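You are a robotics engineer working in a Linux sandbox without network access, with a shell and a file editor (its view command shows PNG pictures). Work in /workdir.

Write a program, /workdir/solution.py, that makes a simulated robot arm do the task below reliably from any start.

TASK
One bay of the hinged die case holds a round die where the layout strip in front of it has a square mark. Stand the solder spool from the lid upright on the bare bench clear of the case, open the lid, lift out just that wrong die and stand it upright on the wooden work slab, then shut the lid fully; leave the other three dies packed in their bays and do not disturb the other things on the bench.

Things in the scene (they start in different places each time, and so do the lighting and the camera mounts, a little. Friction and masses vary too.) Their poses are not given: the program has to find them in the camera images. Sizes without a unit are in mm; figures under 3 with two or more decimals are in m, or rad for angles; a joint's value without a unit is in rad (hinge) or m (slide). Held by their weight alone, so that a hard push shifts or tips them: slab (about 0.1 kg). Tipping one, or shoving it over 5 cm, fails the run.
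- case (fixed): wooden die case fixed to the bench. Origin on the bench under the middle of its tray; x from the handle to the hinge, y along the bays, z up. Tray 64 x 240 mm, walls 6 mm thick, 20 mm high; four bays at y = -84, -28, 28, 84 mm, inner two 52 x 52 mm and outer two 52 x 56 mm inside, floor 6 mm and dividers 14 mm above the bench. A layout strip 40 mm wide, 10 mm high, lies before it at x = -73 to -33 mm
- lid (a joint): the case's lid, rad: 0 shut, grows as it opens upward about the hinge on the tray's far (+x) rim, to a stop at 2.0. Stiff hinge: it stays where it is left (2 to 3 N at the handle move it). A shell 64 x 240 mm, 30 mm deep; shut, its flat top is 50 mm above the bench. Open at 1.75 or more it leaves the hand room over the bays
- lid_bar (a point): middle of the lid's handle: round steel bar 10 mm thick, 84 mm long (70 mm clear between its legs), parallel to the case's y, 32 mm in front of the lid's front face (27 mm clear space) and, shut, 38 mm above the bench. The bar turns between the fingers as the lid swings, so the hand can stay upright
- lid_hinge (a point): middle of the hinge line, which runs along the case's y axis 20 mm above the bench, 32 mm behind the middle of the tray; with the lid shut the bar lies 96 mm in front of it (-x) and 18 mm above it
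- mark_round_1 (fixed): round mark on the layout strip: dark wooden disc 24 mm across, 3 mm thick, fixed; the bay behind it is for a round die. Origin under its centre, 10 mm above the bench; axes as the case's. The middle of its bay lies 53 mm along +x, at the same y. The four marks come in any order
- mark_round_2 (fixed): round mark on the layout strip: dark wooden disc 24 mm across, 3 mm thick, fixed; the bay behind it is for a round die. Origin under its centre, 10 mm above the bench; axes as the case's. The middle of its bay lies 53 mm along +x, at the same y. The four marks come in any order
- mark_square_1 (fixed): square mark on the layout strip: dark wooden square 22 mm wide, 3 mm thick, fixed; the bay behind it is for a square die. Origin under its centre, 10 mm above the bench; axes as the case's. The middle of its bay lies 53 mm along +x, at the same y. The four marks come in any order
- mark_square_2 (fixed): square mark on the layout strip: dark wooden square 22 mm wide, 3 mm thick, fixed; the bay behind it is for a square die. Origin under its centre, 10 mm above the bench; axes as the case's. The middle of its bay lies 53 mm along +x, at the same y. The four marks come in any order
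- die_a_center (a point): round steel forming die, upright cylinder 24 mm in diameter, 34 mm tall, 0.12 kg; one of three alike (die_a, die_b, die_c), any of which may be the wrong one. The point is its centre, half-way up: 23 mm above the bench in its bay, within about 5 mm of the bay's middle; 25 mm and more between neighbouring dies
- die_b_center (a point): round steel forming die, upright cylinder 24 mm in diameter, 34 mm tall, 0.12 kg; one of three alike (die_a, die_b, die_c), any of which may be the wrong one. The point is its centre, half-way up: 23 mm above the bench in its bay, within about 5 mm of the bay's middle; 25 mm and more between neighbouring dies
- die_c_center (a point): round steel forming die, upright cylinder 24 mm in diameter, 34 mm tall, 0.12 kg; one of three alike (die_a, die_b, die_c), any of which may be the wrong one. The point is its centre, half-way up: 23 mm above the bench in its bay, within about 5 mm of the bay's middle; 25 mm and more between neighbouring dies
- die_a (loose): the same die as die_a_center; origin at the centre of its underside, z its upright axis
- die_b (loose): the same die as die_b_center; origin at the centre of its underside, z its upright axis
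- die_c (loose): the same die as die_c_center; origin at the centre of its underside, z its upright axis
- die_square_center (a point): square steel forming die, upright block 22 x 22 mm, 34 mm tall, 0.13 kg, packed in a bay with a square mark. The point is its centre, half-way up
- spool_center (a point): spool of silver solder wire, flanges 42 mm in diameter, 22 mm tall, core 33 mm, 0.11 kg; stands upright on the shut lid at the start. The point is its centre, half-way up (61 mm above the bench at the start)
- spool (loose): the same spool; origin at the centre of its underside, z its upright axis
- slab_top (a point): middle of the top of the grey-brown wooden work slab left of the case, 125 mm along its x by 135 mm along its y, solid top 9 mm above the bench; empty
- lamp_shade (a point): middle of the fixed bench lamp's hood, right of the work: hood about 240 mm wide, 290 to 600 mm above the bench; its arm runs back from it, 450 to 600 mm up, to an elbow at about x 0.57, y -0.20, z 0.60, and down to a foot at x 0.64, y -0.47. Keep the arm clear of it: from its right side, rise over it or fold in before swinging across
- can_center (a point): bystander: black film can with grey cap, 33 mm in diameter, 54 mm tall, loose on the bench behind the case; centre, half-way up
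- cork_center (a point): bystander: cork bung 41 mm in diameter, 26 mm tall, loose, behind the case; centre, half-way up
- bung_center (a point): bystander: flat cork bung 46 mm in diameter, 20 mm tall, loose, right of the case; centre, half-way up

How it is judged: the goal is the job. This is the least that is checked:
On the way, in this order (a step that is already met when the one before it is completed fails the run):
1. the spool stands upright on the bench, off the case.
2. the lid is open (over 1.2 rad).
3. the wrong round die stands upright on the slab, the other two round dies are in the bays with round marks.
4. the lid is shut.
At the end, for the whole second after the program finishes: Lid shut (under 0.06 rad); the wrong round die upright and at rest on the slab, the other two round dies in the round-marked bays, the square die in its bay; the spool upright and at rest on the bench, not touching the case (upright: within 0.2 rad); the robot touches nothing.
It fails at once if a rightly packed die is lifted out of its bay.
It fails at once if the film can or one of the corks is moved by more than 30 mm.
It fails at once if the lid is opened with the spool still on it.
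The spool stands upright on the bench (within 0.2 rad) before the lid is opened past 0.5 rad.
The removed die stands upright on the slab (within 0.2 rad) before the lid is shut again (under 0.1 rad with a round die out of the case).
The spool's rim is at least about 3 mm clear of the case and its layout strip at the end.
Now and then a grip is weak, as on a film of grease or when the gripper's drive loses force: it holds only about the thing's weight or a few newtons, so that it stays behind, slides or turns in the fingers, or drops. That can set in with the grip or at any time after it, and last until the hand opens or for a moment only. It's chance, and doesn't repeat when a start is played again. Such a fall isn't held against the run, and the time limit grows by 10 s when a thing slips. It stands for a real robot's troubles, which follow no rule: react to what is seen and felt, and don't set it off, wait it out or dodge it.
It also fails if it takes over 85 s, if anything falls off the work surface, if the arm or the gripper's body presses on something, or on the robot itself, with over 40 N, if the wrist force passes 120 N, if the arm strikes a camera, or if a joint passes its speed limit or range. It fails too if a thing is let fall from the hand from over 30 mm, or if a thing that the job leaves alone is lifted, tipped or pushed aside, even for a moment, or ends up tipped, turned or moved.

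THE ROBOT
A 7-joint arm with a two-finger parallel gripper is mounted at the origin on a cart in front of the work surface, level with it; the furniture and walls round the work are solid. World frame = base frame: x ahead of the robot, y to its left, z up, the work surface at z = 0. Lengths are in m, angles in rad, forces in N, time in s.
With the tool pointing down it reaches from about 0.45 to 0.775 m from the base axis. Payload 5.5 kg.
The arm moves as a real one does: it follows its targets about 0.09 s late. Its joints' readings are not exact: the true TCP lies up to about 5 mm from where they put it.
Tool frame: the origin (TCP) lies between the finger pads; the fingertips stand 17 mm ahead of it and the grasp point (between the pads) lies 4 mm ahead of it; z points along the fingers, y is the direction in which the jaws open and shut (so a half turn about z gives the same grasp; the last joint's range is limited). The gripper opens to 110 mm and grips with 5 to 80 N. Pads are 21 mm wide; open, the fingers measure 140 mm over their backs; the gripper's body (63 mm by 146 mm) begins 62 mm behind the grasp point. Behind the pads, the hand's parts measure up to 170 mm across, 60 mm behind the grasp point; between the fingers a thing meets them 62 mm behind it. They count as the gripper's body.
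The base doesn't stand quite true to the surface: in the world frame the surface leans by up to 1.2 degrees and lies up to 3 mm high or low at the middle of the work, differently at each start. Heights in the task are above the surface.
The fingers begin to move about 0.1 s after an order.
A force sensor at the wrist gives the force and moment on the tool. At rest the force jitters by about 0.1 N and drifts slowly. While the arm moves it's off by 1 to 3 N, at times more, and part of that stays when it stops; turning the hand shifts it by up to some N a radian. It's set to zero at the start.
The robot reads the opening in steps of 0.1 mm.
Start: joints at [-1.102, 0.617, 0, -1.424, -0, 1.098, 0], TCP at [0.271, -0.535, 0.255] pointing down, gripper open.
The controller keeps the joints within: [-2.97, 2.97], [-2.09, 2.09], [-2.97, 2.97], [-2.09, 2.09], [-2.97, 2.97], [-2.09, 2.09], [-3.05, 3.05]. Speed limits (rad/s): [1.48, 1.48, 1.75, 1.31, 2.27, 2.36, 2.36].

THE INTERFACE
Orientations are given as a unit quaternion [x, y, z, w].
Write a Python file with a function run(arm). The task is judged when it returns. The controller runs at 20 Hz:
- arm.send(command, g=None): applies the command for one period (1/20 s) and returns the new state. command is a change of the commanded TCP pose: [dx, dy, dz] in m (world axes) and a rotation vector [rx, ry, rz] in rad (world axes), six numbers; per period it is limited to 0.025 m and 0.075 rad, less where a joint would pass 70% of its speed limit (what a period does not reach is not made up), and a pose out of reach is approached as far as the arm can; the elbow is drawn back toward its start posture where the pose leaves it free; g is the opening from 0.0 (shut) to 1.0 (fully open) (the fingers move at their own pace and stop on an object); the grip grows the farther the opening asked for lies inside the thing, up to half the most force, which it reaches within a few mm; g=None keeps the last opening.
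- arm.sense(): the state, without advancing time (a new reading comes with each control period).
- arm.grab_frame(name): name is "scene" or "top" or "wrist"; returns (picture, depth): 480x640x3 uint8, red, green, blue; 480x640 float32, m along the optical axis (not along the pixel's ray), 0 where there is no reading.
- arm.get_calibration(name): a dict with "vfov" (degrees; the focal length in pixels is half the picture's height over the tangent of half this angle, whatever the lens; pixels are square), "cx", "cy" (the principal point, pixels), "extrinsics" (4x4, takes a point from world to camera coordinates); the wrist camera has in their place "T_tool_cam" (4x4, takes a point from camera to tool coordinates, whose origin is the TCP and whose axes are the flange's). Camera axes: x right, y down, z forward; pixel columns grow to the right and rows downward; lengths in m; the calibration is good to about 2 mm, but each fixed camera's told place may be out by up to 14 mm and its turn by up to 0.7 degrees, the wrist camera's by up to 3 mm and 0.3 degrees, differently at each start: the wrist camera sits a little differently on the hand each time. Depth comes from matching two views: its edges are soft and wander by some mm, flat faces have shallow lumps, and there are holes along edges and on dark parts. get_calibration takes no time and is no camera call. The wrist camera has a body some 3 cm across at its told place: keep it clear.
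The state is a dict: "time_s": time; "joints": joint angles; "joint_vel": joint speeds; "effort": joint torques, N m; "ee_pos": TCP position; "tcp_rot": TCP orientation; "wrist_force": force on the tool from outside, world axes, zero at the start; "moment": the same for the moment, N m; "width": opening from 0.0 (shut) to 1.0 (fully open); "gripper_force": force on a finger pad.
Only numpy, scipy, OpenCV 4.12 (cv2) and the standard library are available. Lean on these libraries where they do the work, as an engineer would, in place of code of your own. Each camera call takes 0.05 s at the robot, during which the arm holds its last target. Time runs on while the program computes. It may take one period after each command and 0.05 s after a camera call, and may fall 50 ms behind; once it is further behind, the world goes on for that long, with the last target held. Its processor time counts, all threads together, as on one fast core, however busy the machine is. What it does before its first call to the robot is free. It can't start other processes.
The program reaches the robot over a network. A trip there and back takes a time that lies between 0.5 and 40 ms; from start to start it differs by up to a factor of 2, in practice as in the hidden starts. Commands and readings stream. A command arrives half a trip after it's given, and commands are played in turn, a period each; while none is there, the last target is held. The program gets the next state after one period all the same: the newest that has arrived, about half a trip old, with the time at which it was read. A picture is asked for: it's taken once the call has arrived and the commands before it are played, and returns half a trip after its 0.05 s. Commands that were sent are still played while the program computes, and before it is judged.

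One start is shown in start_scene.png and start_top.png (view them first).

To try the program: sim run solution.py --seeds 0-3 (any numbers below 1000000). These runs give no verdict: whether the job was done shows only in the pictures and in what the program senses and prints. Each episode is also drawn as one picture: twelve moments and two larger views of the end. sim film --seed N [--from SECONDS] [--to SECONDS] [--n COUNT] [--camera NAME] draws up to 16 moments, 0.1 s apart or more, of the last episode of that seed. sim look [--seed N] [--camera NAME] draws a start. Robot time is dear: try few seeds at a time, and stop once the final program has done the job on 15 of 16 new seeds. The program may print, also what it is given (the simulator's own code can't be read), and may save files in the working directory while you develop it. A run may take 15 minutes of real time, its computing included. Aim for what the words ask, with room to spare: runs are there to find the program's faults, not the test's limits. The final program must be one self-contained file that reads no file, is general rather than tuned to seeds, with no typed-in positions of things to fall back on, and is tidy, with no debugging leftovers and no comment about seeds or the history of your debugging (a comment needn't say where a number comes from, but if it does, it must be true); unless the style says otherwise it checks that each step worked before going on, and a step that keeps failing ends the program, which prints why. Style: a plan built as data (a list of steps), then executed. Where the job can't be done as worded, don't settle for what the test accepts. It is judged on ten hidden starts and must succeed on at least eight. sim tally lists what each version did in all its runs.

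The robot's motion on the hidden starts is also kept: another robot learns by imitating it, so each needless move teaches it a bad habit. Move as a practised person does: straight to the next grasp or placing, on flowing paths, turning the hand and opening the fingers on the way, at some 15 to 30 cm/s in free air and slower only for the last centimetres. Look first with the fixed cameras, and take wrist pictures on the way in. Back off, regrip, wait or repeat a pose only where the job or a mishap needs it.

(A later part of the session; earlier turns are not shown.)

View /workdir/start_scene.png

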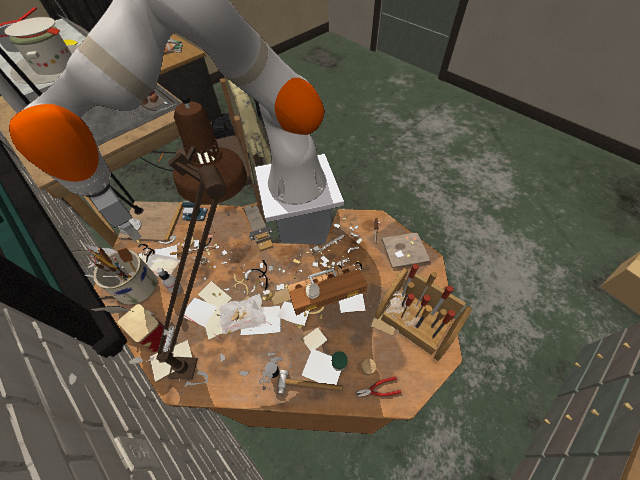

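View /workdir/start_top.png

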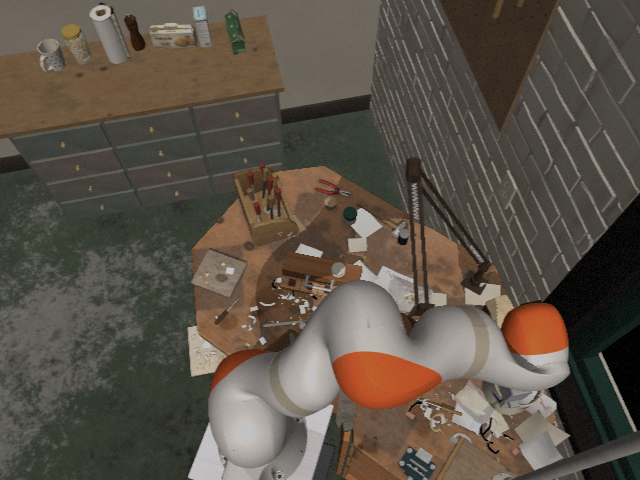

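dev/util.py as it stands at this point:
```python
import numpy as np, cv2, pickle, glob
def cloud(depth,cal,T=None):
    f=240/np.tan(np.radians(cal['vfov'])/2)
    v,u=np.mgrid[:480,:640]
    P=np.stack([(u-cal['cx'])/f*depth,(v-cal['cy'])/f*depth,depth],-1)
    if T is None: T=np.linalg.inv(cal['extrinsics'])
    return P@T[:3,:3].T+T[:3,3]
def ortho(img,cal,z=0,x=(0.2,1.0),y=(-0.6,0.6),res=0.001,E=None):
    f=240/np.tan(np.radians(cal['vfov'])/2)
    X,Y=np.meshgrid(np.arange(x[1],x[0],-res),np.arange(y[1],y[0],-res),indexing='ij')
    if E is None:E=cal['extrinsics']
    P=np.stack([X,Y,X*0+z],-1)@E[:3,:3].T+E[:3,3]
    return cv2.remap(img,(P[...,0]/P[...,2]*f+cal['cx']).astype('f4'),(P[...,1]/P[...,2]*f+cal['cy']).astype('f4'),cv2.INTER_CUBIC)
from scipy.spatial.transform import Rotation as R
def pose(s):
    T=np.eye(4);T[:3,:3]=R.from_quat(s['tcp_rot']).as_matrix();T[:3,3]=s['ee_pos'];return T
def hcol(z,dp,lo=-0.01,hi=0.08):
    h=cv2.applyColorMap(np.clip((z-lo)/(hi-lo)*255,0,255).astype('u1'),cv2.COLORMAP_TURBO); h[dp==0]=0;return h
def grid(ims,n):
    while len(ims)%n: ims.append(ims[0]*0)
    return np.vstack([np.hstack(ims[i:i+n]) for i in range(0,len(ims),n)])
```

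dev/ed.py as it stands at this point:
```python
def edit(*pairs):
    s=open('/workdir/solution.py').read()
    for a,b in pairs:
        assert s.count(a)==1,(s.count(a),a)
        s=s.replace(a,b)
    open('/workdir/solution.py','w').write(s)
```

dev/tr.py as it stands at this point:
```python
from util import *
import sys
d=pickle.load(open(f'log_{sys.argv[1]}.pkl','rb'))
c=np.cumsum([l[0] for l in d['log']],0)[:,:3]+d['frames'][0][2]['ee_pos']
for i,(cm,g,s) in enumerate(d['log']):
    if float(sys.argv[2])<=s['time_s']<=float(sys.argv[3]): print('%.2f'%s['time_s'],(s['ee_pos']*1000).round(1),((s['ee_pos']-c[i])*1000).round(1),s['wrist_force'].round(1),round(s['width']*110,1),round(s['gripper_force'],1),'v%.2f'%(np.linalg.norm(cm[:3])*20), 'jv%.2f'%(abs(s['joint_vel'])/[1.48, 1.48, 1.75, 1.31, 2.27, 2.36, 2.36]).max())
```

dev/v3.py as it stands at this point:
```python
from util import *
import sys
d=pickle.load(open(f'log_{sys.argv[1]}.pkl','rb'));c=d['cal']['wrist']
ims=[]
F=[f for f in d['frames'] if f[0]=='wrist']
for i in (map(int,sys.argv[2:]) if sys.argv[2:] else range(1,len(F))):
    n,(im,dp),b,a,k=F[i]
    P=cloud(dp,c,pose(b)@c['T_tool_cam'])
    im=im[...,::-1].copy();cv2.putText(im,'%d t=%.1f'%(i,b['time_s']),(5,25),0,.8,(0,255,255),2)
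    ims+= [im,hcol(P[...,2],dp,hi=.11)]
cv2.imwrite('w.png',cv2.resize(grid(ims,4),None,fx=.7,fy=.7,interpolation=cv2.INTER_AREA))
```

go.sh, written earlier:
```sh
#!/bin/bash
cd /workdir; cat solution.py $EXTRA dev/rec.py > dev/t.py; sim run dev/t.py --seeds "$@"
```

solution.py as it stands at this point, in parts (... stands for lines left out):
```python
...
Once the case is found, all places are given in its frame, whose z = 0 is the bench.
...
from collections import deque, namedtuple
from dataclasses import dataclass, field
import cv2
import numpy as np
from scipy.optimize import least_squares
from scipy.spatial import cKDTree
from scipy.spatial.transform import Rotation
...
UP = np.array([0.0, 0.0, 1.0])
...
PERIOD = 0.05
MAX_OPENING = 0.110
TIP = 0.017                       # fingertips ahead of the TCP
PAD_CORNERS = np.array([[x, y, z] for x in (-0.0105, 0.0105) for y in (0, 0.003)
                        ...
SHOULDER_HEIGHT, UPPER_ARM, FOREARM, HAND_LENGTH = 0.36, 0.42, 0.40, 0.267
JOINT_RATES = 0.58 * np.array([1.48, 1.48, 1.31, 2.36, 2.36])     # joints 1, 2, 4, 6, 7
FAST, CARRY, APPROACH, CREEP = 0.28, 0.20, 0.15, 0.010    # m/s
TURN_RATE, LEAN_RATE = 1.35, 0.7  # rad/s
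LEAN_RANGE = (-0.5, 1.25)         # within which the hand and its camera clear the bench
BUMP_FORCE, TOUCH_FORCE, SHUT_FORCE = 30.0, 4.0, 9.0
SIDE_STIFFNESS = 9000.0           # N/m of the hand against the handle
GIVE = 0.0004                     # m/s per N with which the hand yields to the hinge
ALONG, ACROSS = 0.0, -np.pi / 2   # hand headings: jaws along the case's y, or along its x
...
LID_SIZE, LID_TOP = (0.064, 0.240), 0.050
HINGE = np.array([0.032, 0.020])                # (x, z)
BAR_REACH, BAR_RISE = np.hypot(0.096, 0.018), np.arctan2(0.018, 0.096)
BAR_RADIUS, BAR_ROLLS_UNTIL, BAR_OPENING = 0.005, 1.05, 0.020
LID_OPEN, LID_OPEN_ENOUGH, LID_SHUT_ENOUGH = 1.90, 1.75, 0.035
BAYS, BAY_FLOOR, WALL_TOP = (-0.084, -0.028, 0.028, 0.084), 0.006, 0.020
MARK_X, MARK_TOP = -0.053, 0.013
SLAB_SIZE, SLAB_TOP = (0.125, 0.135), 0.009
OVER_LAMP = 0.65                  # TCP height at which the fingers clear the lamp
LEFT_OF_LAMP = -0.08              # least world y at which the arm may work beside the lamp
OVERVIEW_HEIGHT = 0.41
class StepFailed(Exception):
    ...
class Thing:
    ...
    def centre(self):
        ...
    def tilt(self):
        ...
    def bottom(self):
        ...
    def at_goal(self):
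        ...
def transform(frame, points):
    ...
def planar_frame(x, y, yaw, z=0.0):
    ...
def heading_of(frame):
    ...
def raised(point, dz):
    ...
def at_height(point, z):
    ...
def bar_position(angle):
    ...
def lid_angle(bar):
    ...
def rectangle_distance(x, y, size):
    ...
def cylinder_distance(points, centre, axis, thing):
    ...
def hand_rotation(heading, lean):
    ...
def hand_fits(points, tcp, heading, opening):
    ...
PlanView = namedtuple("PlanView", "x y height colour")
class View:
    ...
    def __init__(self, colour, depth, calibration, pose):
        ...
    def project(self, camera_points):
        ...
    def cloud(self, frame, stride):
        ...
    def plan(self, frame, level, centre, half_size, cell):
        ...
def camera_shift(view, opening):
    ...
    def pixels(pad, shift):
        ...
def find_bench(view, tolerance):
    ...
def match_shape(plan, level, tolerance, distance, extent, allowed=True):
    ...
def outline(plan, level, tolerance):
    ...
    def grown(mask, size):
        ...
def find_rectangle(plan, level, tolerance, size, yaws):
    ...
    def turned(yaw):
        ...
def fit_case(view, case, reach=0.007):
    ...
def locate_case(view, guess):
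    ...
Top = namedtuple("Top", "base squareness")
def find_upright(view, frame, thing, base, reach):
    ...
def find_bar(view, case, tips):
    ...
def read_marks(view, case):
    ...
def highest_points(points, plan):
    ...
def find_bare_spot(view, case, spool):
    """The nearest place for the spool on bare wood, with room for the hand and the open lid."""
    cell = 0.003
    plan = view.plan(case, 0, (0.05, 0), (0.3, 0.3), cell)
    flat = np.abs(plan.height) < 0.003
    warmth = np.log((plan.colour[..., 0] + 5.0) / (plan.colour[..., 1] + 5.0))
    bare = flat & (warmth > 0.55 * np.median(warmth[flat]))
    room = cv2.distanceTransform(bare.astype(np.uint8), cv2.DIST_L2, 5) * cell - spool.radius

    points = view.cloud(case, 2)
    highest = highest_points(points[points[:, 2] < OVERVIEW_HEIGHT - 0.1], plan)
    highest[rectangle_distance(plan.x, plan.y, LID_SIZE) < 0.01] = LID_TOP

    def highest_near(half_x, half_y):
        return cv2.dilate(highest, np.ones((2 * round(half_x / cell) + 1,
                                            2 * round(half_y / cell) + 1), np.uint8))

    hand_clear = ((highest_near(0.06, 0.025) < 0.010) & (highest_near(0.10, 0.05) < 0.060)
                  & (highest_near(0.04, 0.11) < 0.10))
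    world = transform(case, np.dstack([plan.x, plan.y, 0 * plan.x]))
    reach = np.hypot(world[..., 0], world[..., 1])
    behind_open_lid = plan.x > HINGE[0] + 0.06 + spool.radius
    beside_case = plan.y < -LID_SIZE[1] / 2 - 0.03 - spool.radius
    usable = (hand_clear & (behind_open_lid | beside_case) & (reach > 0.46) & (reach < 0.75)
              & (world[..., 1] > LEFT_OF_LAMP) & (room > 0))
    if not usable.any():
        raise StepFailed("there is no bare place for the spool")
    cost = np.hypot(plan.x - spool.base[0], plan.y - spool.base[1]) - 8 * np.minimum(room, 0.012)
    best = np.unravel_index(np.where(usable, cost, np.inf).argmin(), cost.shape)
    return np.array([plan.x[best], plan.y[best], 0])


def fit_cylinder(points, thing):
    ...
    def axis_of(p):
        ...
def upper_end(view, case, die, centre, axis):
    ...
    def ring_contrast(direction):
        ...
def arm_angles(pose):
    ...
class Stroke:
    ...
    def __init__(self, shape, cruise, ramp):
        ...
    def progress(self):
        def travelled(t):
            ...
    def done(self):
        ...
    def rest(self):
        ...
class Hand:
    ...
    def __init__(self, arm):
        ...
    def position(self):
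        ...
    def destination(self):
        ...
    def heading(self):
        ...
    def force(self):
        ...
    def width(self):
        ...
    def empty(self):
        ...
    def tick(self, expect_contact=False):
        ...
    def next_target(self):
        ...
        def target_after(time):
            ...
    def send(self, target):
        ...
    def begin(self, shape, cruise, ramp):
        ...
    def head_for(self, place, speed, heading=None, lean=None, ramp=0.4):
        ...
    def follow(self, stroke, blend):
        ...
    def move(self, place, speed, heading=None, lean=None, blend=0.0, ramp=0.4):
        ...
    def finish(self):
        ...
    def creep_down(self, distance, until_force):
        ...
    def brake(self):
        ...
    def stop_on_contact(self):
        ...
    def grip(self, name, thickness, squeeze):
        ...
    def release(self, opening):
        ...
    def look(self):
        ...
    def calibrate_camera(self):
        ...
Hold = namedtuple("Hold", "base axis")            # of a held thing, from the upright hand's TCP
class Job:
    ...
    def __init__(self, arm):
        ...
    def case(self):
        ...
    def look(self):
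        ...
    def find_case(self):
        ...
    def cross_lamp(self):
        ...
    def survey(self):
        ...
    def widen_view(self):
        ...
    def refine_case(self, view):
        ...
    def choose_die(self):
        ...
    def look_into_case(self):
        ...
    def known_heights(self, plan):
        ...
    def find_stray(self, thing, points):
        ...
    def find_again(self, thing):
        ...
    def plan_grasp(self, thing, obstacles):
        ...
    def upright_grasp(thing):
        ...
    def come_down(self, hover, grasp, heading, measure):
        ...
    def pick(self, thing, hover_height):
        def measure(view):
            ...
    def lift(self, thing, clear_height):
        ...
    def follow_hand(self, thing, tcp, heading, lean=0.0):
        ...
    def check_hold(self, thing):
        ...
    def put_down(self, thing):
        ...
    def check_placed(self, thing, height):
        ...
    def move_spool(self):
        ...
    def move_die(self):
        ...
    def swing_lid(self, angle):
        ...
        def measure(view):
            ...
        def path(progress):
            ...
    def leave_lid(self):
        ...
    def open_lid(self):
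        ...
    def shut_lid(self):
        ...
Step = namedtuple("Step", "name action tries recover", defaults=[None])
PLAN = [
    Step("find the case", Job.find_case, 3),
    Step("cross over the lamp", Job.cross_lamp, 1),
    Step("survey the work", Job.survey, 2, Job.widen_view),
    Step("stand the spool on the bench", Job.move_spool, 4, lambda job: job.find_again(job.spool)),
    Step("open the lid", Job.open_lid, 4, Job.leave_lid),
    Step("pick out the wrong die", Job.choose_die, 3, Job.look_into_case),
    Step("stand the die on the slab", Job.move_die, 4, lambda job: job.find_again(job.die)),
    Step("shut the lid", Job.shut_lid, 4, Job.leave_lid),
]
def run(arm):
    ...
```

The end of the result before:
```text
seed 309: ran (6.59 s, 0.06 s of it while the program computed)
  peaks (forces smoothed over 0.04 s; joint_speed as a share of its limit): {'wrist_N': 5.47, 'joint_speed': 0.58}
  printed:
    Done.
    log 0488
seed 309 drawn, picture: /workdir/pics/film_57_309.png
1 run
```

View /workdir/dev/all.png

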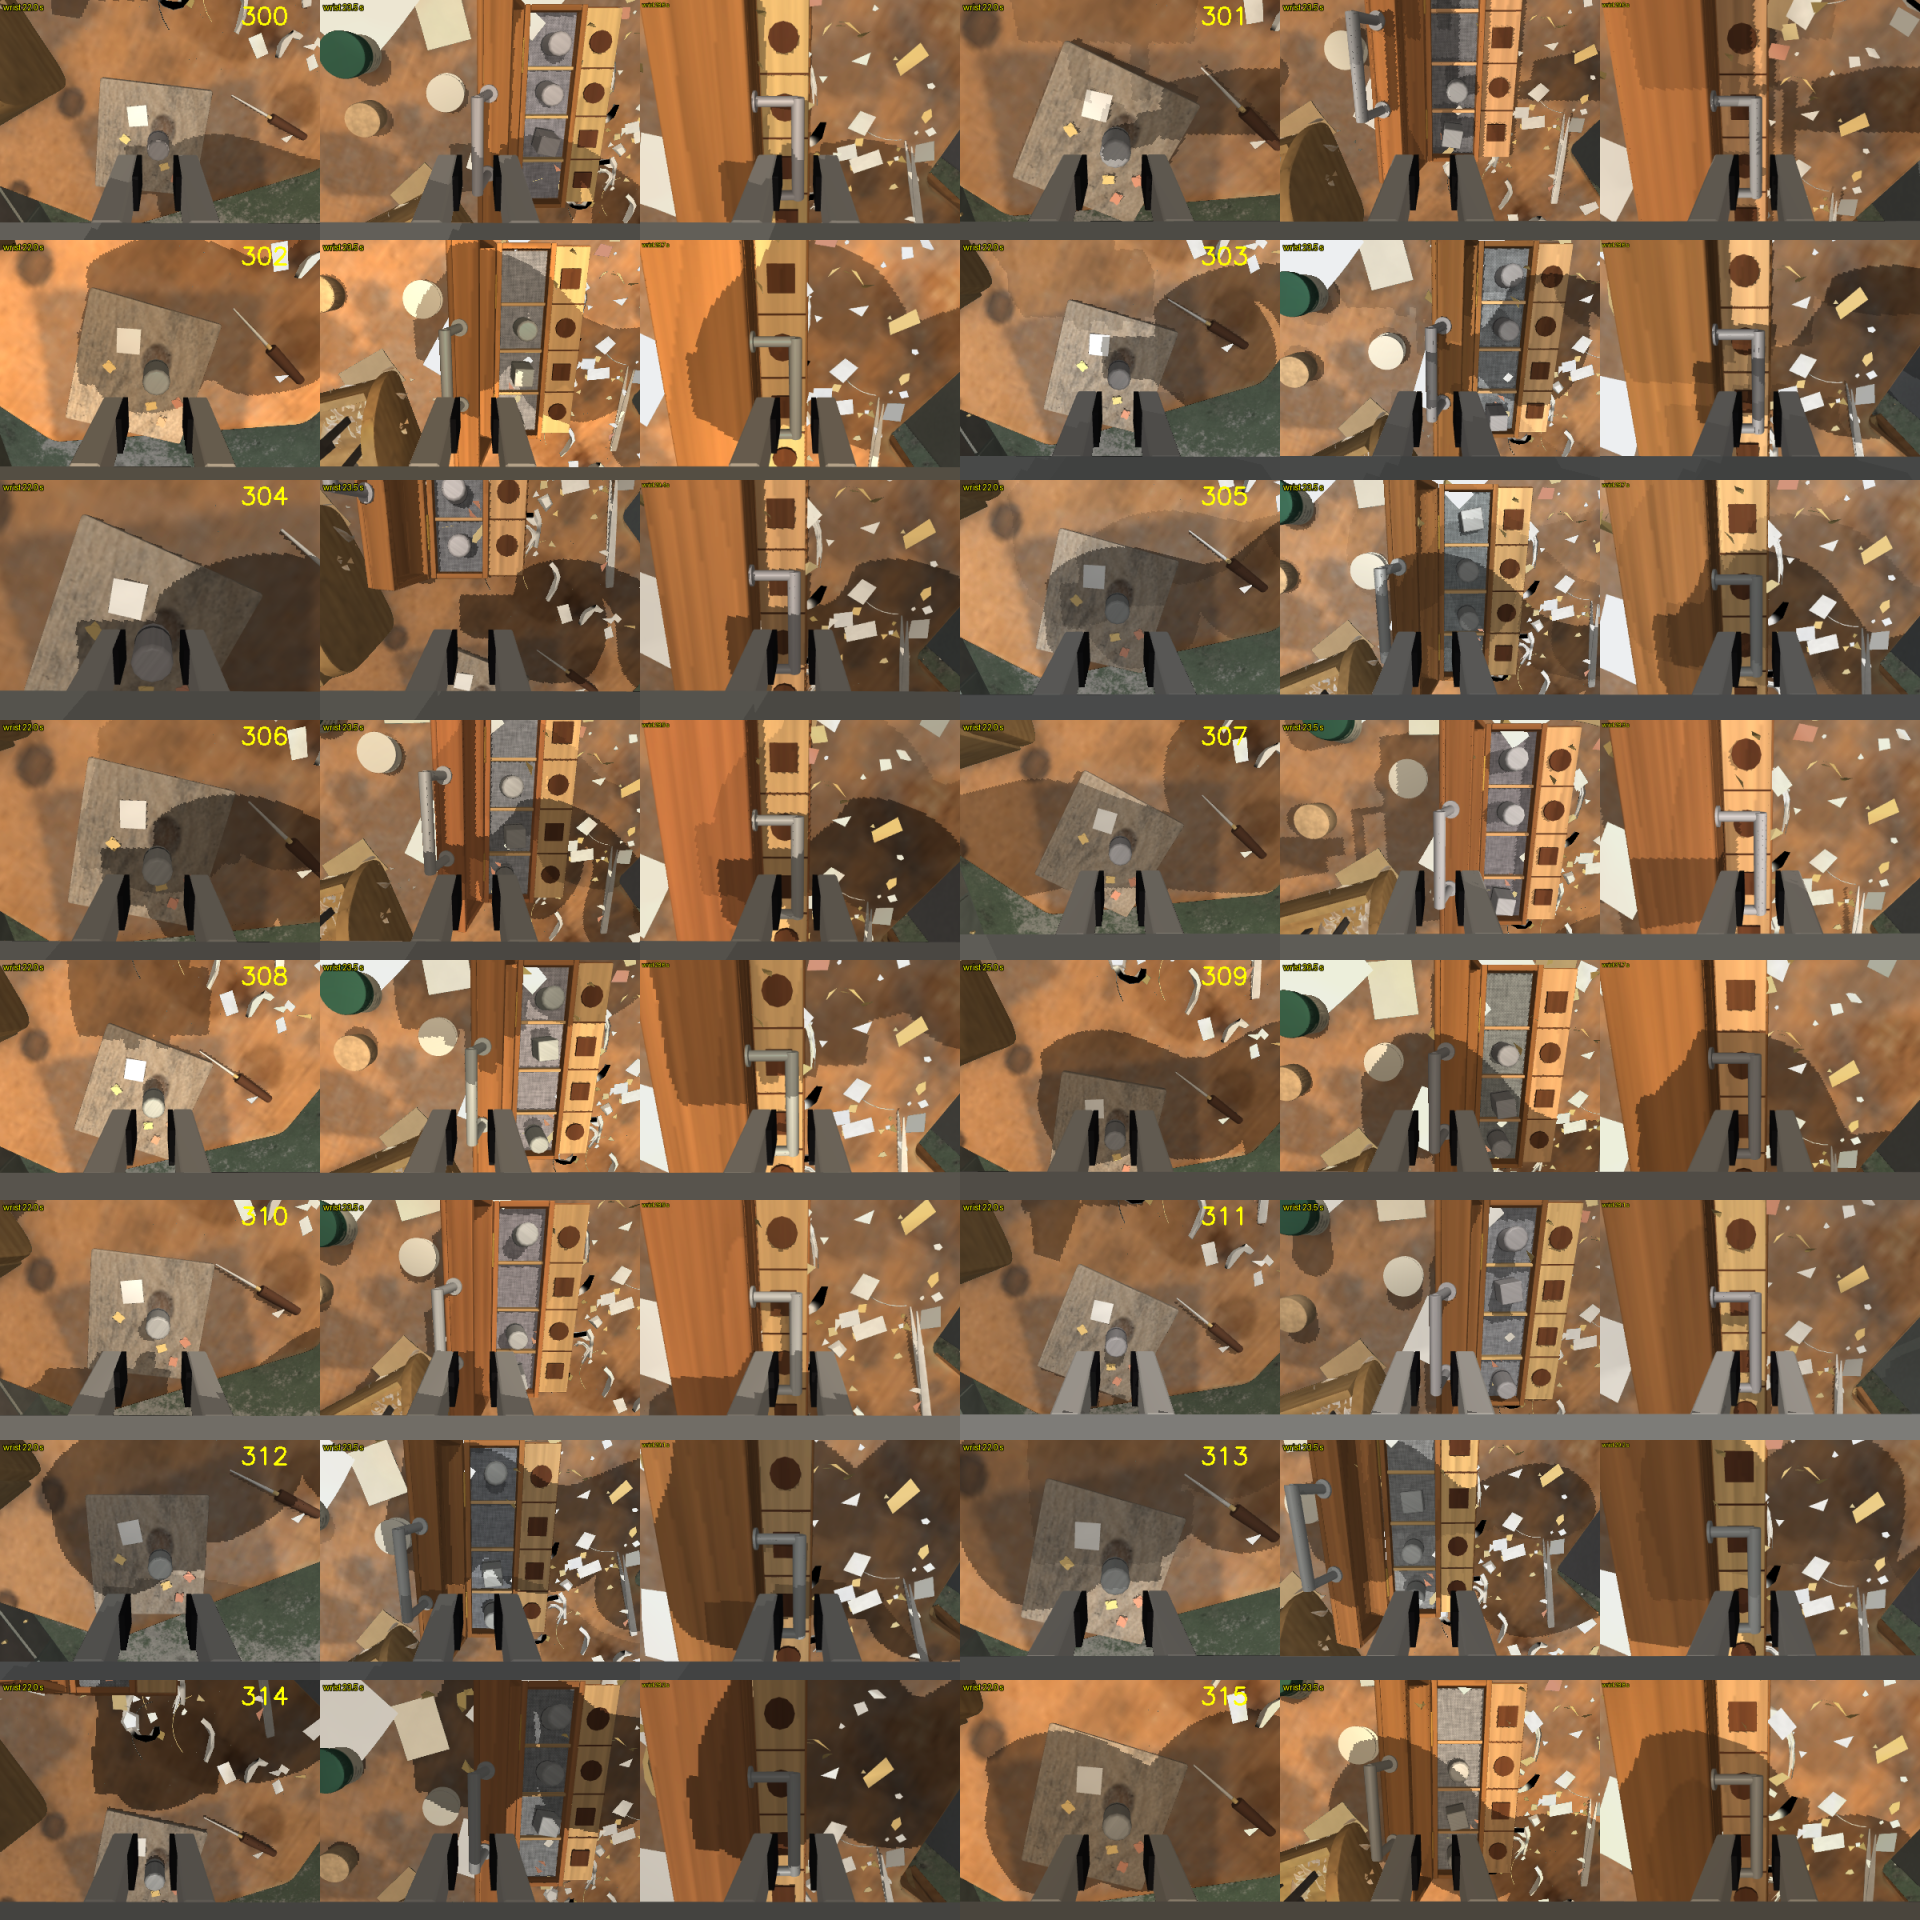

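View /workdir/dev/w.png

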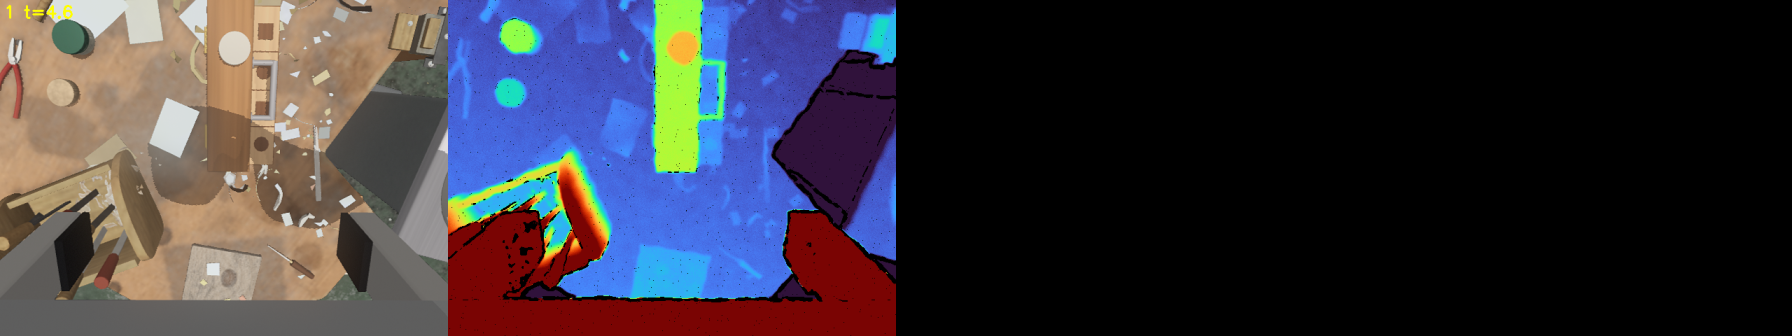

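```bash
cd /workdir/dev; cat > off3.py <<'E'
import sys;sys.path.insert(0,'..')
from util import *
from solution import *
import solution
ims=[]
for f in sorted(glob.glob('log_*.pkl')):
    d=pickle.load(open(f,'rb'));c=d['cal']['wrist'];M=c['T_tool_cam'].copy();sh=camera_shift(View(*d['frames'][1][1],c,c['T_tool_cam']),.11);M[:3,3]+=sh
    fr=d['frames'][0][1];cs=d['cal']['scene'];v=View(*fr,cs,np.linalg.inv(cs['extrinsics']))
    r=find_rectangle(v.plan(find_bench(v,.003), LID_TOP, (0.6, 0.05), (0.3, 0.4), 0.004), LID_TOP, 0.012, LID_SIZE, np.arange(-1, 1, 0.06))
    q=d['frames'][2];a=View(*q[1],c,pose(q[2])@M);case=locate_case(a,planar_frame(*r[1:]))
    sp=Thing('s',.021,.022,0,0,0,0);sp.base=find_upright(a,case,sp,UP*.05,.12).base
    L={}
    def tr(fr,ev,arg):
        if fr.f_code.co_name=='find_bare_spot':
            if ev=='return':L.update(fr.f_locals)
            return tr
    sys.settrace(tr)
    try:g=find_bare_spot(a,case,sp)
    except StepFailed:g=None
    sys.settrace(None)
    print(f,(sh*1e3).round(1),g,L['usable'].sum(),L['room'][L['usable']].max().round(4) if g is not None else 0, np.median(L['warmth'][L['flat']]).round(2))
    I=L['plan'].colour[...,::-1].copy();J=I.copy();J[~L['flat']]=(255,0,0);J[L['flat']&~L['bare']]=(0,0,255);J[L['usable']]=(0,255,0)
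    ims.append(cv2.resize(np.hstack([I[80:180,45:150],J[80:180,45:150]]),None,fx=2.2,fy=2.2,interpolation=0))
cv2.imwrite('w.png',grid(ims,4))
E
python3 off3.py
```

View /workdir/dev/w.png

```text
log_0488.pkl [1.9 0.  0.2] [ 0.158 -0.018  0.   ] 51 0.0072 0.19
log_0924.pkl [0.  0.  1.4] [ 0.116 -0.036  0.   ] 118 0.0324 0.2
log_1371.pkl [0.4 3.3 1. ] [ 0.116 -0.045  0.   ] 92 0.0185 0.19
log_1455.pkl [-1.8  1.7  1.3] [0.158 0.039 0.   ] 151 0.024 0.19
log_2981.pkl [-1.5  0.   1.2] [ 0.149 -0.03   0.   ] 130 0.018 0.18
log_3552.pkl [ 2.2  1.4 -0.7] [ 0.116 -0.054  0.   ] 84 0.0144 0.19
log_5056.pkl [-0.2  1.6  2.6] [ 0.116 -0.03   0.   ] 59 0.0198 0.19
log_5107.pkl [ 2.1 -0.7  1.2] [ 0.116 -0.006  0.   ] 58 0.0108 0.2
log_6768.pkl [-0.1  2.   1.5] [ 0.176 -0.036  0.   ] 59 0.0138 0.2
log_7411.pkl [-2.4  1.7 -0.7] [ 0.179 -0.006  0.   ] 34 0.0084 0.21
log_7758.pkl [-0.1  0.9  1.5] [ 0.116 -0.051  0.   ] 37 0.012 0.18
log_7971.pkl [-2.  -1.2 -0.9] [0.122 0.027 0.   ] 238 0.0282 0.21
log_8703.pkl [-2.2  1.3  0.3] [0.14  0.018 0.   ] 223 0.0246 0.2
log_8782.pkl [-1.  -0.3  1. ] [0.14  0.015 0.   ] 268 0.0282 0.22
log_8966.pkl [ 0.7  0.7 -1.3] [ 0.116 -0.015  0.   ] 238 0.0276 0.19
log_9446.pkl [-1.3 -1.3  0.8] [ 0.134 -0.06   0.   ] 25 0.0054 0.21
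```

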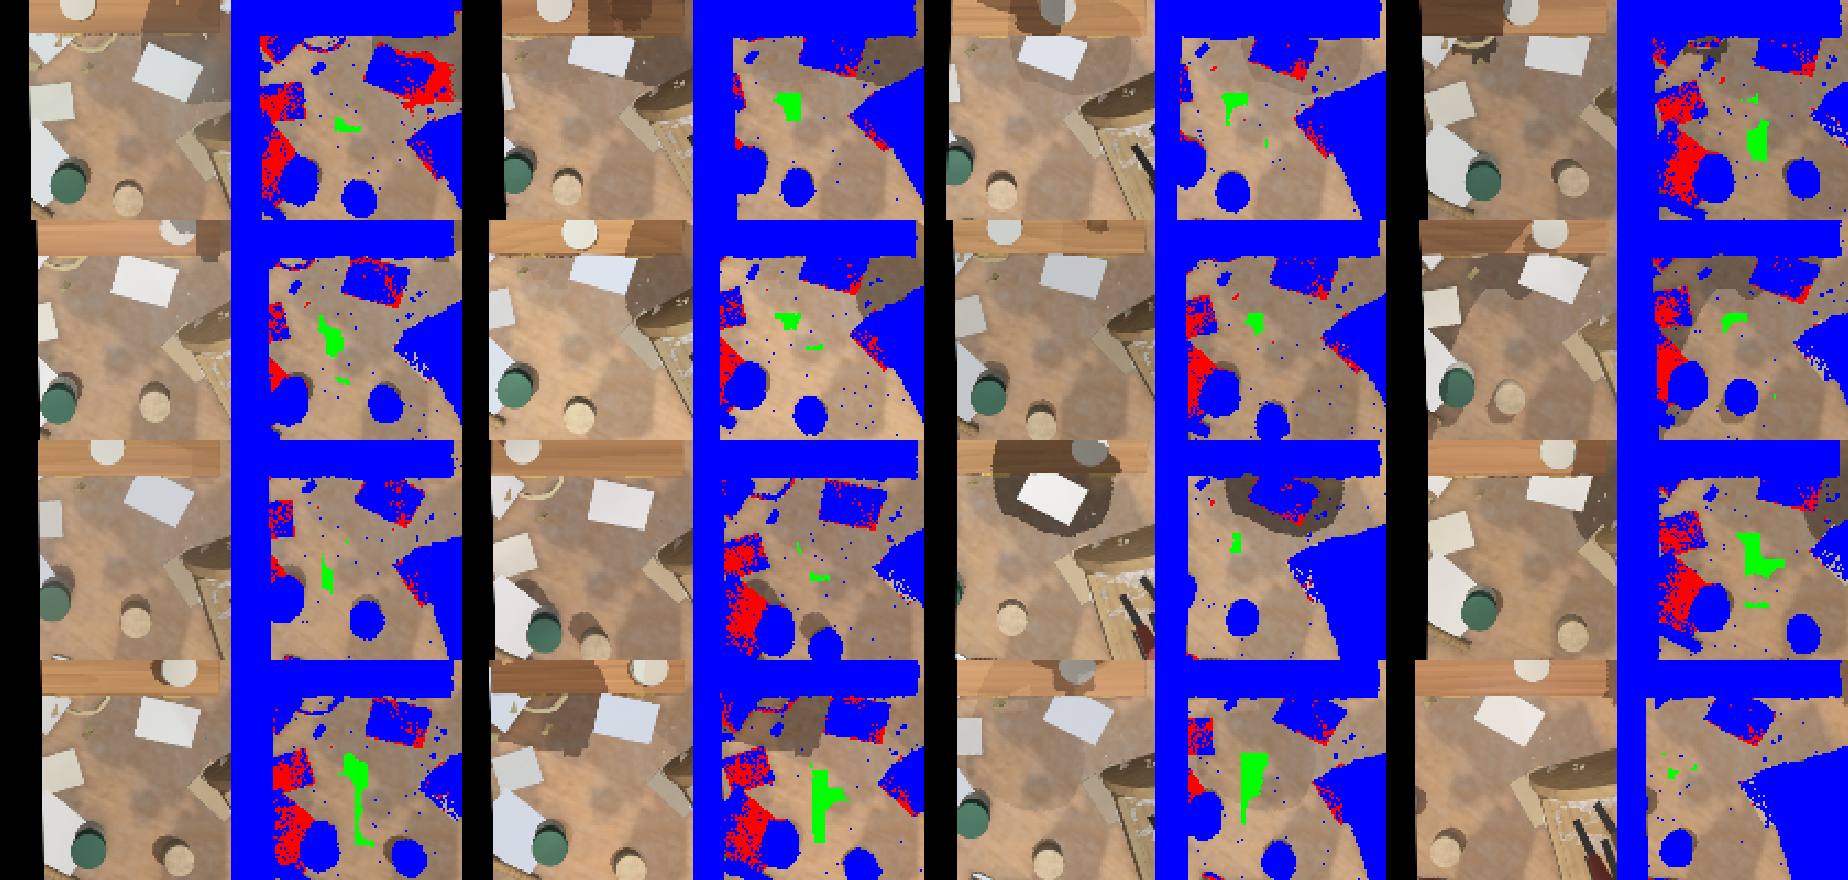

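```bash
cd /workdir/dev; python3 - <<'E'
from ed import edit
edit(('''    flat = np.abs(plan.height) < 0.003
    warmth = np.log((plan.colour[..., 0] + 5.0) / (plan.colour[..., 1] + 5.0))
    bare = flat & (warmth > 0.55 * np.median(warmth[flat]))
''','''    flat = cv2.medianBlur((np.abs(plan.height) < 0.003).astype(np.uint8), 3) > 0
    warmth = np.log((plan.colour[..., 0] + 5.0) / (plan.colour[..., 1] + 5.0))
    bare = flat & (warmth > 0.45 * np.median(warmth[flat]))       # paper is paler than the wood
'''),
("(highest_near(0.10, 0.05) < 0.060)","(highest_near(0.10, 0.05) < 0.065)"))
E
python3 off3.py
```

View /workdir/dev/w.png

```text
log_0488.pkl [1.9 0.  0.2] [ 0.116 -0.015  0.   ] 188 0.0473 0.19
log_0924.pkl [0.  0.  1.4] [ 0.116 -0.036  0.   ] 118 0.0486 0.2
log_1371.pkl [0.4 3.3 1. ] [ 0.116 -0.042  0.   ] 184 0.0498 0.19
log_1455.pkl [-1.8  1.7  1.3] [0.116 0.012 0.   ] 338 0.0504 0.19
log_2981.pkl [-1.5  0.   1.2] [ 0.122 -0.015  0.   ] 424 0.0486 0.18
log_3552.pkl [ 2.2  1.4 -0.7] [ 0.116 -0.021  0.   ] 181 0.0486 0.19
log_5056.pkl [-0.2  1.6  2.6] [ 0.116 -0.039  0.   ] 202 0.0497 0.19
log_5107.pkl [ 2.1 -0.7  1.2] [0.116 0.009 0.   ] 100 0.0444 0.2
log_6768.pkl [-0.1  2.   1.5] [ 0.116 -0.021  0.   ] 253 0.0479 0.2
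log_7411.pkl [-2.4  1.7 -0.7] [ 0.116 -0.024  0.   ] 236 0.0486 0.21
log_7758.pkl [-0.1  0.9  1.5] [ 0.116 -0.051  0.   ] 104 0.0456 0.18
log_7971.pkl [-2.  -1.2 -0.9] [0.116 0.027 0.   ] 379 0.0486 0.21
log_8703.pkl [-2.2  1.3  0.3] [0.125 0.018 0.   ] 392 0.0486 0.2
log_8782.pkl [-1.  -0.3  1. ] [ 0.116 -0.006  0.   ] 349 0.0486 0.22
log_8966.pkl [ 0.7  0.7 -1.3] [ 0.116 -0.015  0.   ] 269 0.0485 0.19
log_9446.pkl [-1.3 -1.3  0.8] [ 0.116 -0.06   0.   ] 230 0.0455 0.21
```

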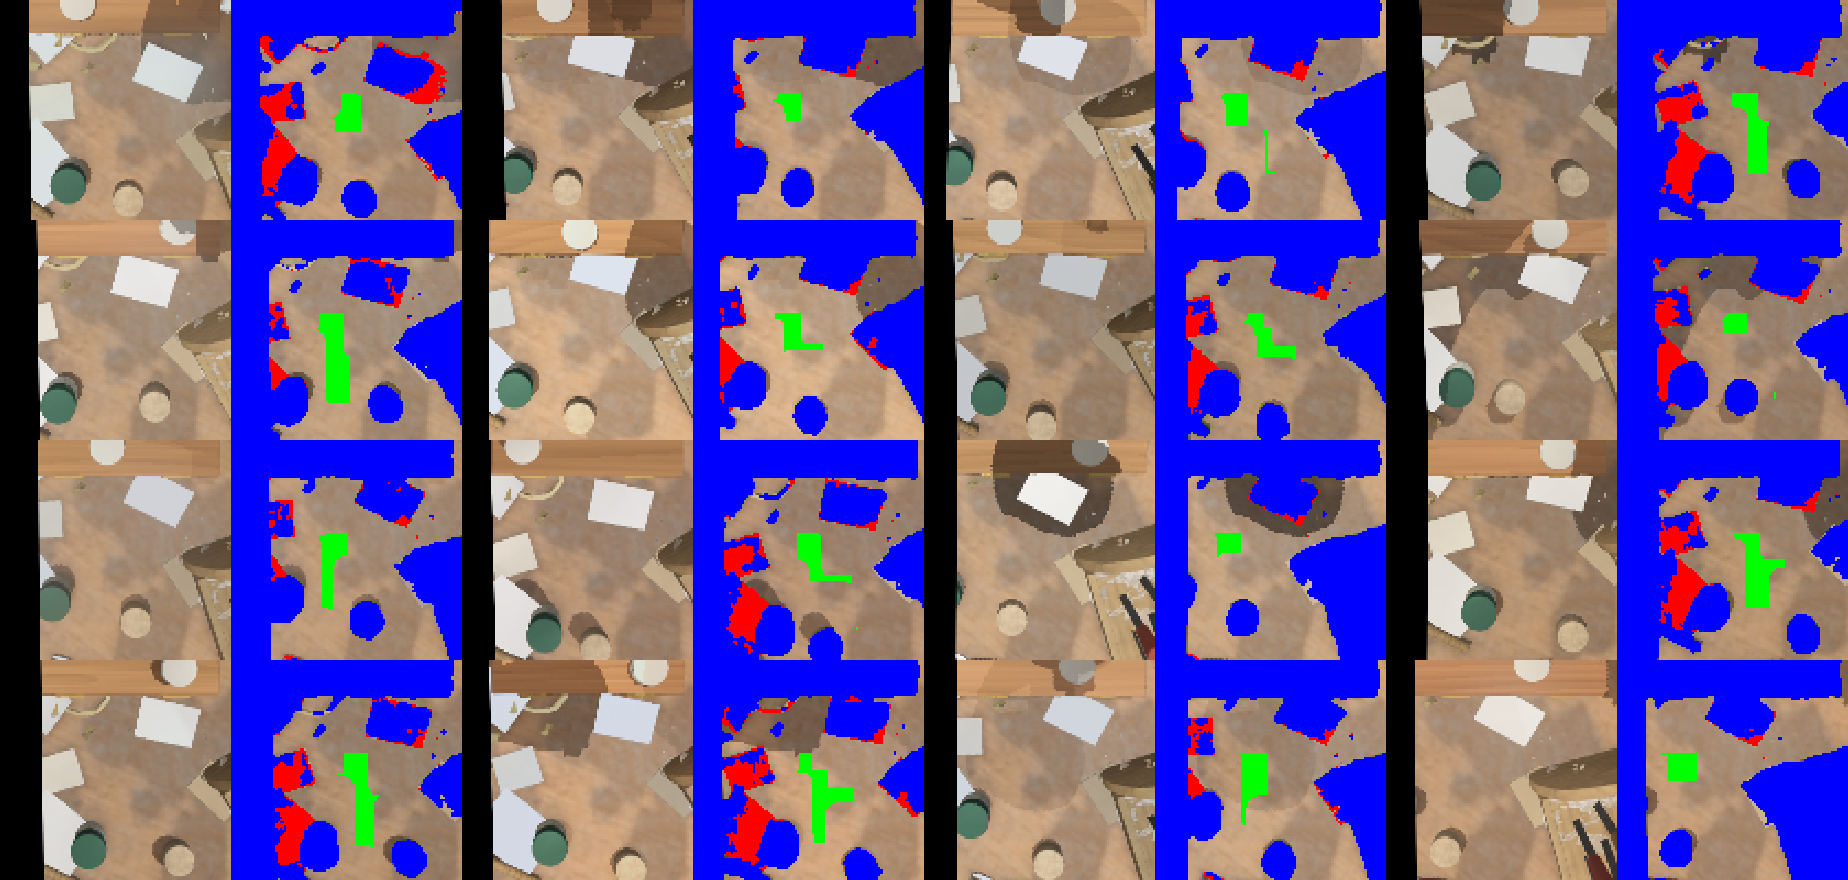

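```bash
cd /workdir/dev; echo "DROPS=dict(spool=(38,43,12,3),bar=(8,11,1,12),die=(21,25,30,3))" > d3.py; EXTRA="dev/d3.py dev/drop.py" ./go.sh 20-21
```

```text
seed 20: ran (22.16 s, 0.12 s of it while the program computed)
  peaks (forces smoothed over 0.04 s; joint_speed as a share of its limit): {'wrist_N': 61.17, 'joint_speed': 0.58}
  printed:
    8.1 s, stand the spool on the bench: the spool slipped from the fingers
    16.9 s, open the lid: the hand ran into something
    18.4 s, open the lid: the lid's handle is not in view
    19.6 s, open the lid: the lid's handle is not in view
    20.9 s, open the lid: the lid's handle is not in view
    Stopped: could not open the lid.
    log 6089
seed 21: ran (22.57 s, 0.12 s of it while the program computed)
  peaks (forces smoothed over 0.04 s; joint_speed as a share of its limit): {'wrist_N': 60.9, 'joint_speed': 0.58}
  printed:
    8.3 s, stand the spool on the bench: the spool slipped from the fingers
    17.3 s, open the lid: the hand ran into something
    18.7 s, open the lid: the lid's handle is not in view
    20.0 s, open the lid: the lid's handle is not in view
    21.3 s, open the lid: the lid's handle is not in view
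    Stopped: could not open the lid.
    log 8643
seed 20 drawn, picture: /workdir/pics/film_59_20.png
seed 21 drawn, picture: /workdir/pics/film_59_21.png
2 run
```

```bash
cd /workdir/dev; python3 tr.py 6089 15.8 18.5; python3 v3.py 6089 7 8 9 10
```

View /workdir/dev/w.png

```text
15.84 [448.3 -15.3  43.1] [-0.1 -0.   1.1] [ 1.6  0.5 -0.9] 20.0 0.0 v0.00 jv0.04
15.89 [448.4 -15.3  42.3] [-0.1 -0.   0.4] [1.5 0.3 0.1] 20.0 0.0 v0.00 jv0.01
15.94 [448.4 -15.3  42. ] [-0.1  0.   0.1] [1.6 0.2 0.3] 20.0 0.0 v0.00 jv0.01
15.99 [448.4 -15.3  42. ] [-0.  0.  0.] [1.6 0.2 0.4] 20.0 0.0 v0.00 jv0.00
16.04 [448.5 -15.3  42. ] [-0. -0.  0.] [1.5 0.4 0.5] 13.7 0.0 v0.00 jv0.00
16.09 [448.5 -15.3  42. ] [-0. -0. -0.] [1.6 0.3 0.5] 10.6 0.0 v0.00 jv0.00
16.14 [448.5 -15.3  42. ] [ 0. -0.  0.] [1.6 0.4 0.2] 9.6 10.1 v0.00 jv0.00
16.19 [448.5 -15.3  42. ] [0. 0. 0.] [2.  0.3 0.1] 9.4 18.3 v0.00 jv0.00
16.24 [448.5 -15.3  42. ] [-0.  -0.  -0.1] [1.6 0.3 0.1] 9.4 19.3 v0.00 jv0.00
16.29 [448.5 -15.3  42. ] [-0.3 -0.1 -0.5] [ 1.4 -0.  -2.9] 9.4 19.4 v0.01 jv0.00
16.34 [448.5 -15.3  42.2] [-0.6 -0.1 -1.4] [ 0.4 -0.5 -2.9] 9.4 19.4 v0.02 jv0.01
16.39 [448.8 -15.2  43. ] [-0.7 -0.2 -2.7] [ 1.4 -0.  -0.3] 12.5 0.0 v0.04 jv0.03
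16.44 [449.2 -15.1  44.6] [-1.  -0.3 -4.4] [ 1.  -0.  -0.6] 13.8 0.0 v0.07 jv0.06
16.49 [449.8 -15.   47.1] [-1.6 -0.4 -6.2] [ 1.  -0.2 -0.8] 14.1 0.0 v0.09 jv0.09
16.54 [450.7 -14.7  50.8] [-2.4 -0.6 -8.1] [ 1.1 -0.3 -0.8] 14.3 0.0 v0.11 jv0.12
16.59 [451.7 -14.4  55.4] [-3.6 -0.9 -9.7] [-3.9 -1.7 -3.1] 14.4 2.6 v0.13 jv0.13
16.64 [453.2 -14.   60.9] [ -5.   -1.1 -11. ] [-8.8 -1.2 -0.8] 14.4 5.3 v0.15 jv0.15
16.69 [455.2 -13.4  67.1] [ -6.5  -1.4 -11.6] [-15.5  -2.7   1.5] 14.6 8.4 v0.16 jv0.17
16.74 [457.8 -12.7  73.7] [ -7.8  -1.7 -11.8] [-21.7  -3.5   5.9] 14.6 11.5 v0.16 jv0.18
16.79 [460.8 -11.9  80.3] [ -8.9  -1.9 -11.6] [-27.4  -4.4  11.1] 14.7 14.3 v0.16 jv0.18
16.84 [464.4 -11.   86.8] [ -9.9  -2.  -11.3] [-31.9  -5.4  15.7] 14.7 16.7 v0.15 jv0.18
16.89 [468.5 -10.   93.1] [-10.7  -2.2 -10.8] [-35.4  -4.7  21.3] 14.9 18.5 v0.15 jv0.20
16.94 [472.1  -9.1  98.3] [3.7 0.9 5.1] [-32.8  -2.7  38.1] 14.9 21.3 v0.31 jv0.05
16.99 [469.6  -9.6  96.8] [1.2 0.4 3.7] [-42.1 -10.5  36. ] 11.6 22.4 v0.00 jv0.17
17.04 [466.9 -10.3  94.2] [-1.6 -0.3  1. ] [-35.7  -9.3  27. ] 10.2 18.6 v0.00 jv0.08
17.09 [467.8 -10.2  93.4] [-0.8 -0.2  0.2] [ 2.3  0.9 -0.7] 15.9 0.0 v0.00 jv0.05
17.14 [468.5 -10.   93.3] [-0.1 -0.   0.1] [ 1.8  0.4 -0. ] 18.6 0.0 v0.00 jv0.01
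17.19 [468.5 -10.   93.2] [-0.  -0.  -0.1] [ 1.6  0.2 -0. ] 19.4 0.0 v0.00 jv0.00
17.24 [468.5 -10.   93.3] [-0.  -0.  -1.3] [ 1.7  0.3 -0.7] 19.9 0.0 v0.03 jv0.01
17.29 [468.5 -10.   94.1] [-0.  -0.  -3.6] [ 1.5 -0.  -1.2] 19.9 0.0 v0.06 jv0.04
17.34 [468.4 -10.   96.2] [-0.  -0.  -6.7] [ 1.6  0.1 -1.5] 20.0 0.0 v0.10 jv0.09
17.39 [468.3  -9.9 100. ] [ -0.  -0. -10.] [ 1.4  0.2 -1.9] 20.0 0.0 v0.14 jv0.14
17.44 [468.2  -9.9 105.8] [  0.   -0.  -12.4] [ 1.4  0.2 -1.1] 20.0 0.0 v0.16 jv0.19
17.49 [468.1  -9.9 112.9] [  0.1  -0.1 -13.4] [ 1.8 -0.1 -0.9] 20.0 0.0 v0.16 jv0.21
17.54 [468.1  -9.9 120.7] [  0.2  -0.1 -12.6] [1.7 0.6 1. ] 20.0 0.0 v0.14 jv0.22
17.64 [468.2  -9.8 132. ] [ 0.4 -0.1 -6.5] [ 1.9  0.1 -0.1] 20.0 0.0 v0.10 jv0.09
17.69 [467.9  -9.8 135.6] [ 0.2 -0.  -5.5] [1.6 0.5 0.6] 20.0 0.0 v0.05 jv0.10
17.74 [467.9  -9.8 138.8] [ 0.2  0.  -2.1] [ 1.4 -0.1  2.1] 20.0 0.0 v0.00 jv0.06
17.79 [467.9  -9.8 140.2] [0.4 0.1 1.7] [1.6 0.2 2.2] 20.0 0.0 v0.05 jv0.01
17.84 [467.8  -9.9 139.4] [0.5 0.1 4.7] [1.7 0.3 1.4] 20.0 0.0 v0.08 jv0.05
17.89 [467.6  -9.9 136.7] [0.6 0.2 7.1] [ 2.  -0.   1.2] 20.0 0.0 v0.10 jv0.09
17.94 [467.4 -10.  132.6] [0.6 0.2 8.8] [1.5 0.3 1.1] 20.0 0.0 v0.12 jv0.12
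17.99 [467.1 -10.2 127.5] [ 0.7  0.3 10.1] [1.6 0.4 1.1] 20.0 0.0 v0.13 jv0.15
18.04 [466.8 -10.3 121.6] [ 0.7  0.3 10.6] [ 1.3 -0.2  0.4] 20.0 0.0 v0.13 jv0.17
18.09 [466.4 -10.5 115.3] [ 0.6  0.3 10.8] [0.9 0.3 0.7] 20.0 0.0 v0.13 jv0.17
18.14 [466.1 -10.7 108.9] [ 0.5  0.3 10.6] [1.3 0.6 0.4] 20.0 0.0 v0.12 jv0.18
18.25 [465.5 -10.9  99.2] [0.  0.1 5.2] [1.4 0.4 1.1] 20.0 0.0 v0.09 jv0.07
18.30 [465.5 -11.   96.3] [0.2 0.1 4.8] [ 1.9 -0.1  0.2] 20.0 0.0 v0.05 jv0.09
18.35 [465.4 -11.   93.5] [0.1 0.1 3. ] [ 1.4  0.6 -1. ] 20.0 0.0 v0.02 jv0.07
18.40 [465.3 -11.   91.7] [-0.   0.   1.1] [ 1.1  0.3 -1.2] 20.0 0.0 v0.00 jv0.03
18.45 [465.2 -11.1  90.9] [-0.1  0.   0.1] [ 1.2  0.3 -0.4] 20.0 0.0 v0.00 jv0.01
18.50 [465.2 -11.1  90.8] [-0.1 -0.  -1.2] [ 1.3  0.2 -0.6] 20.0 0.0 v0.03 jv0.01
```

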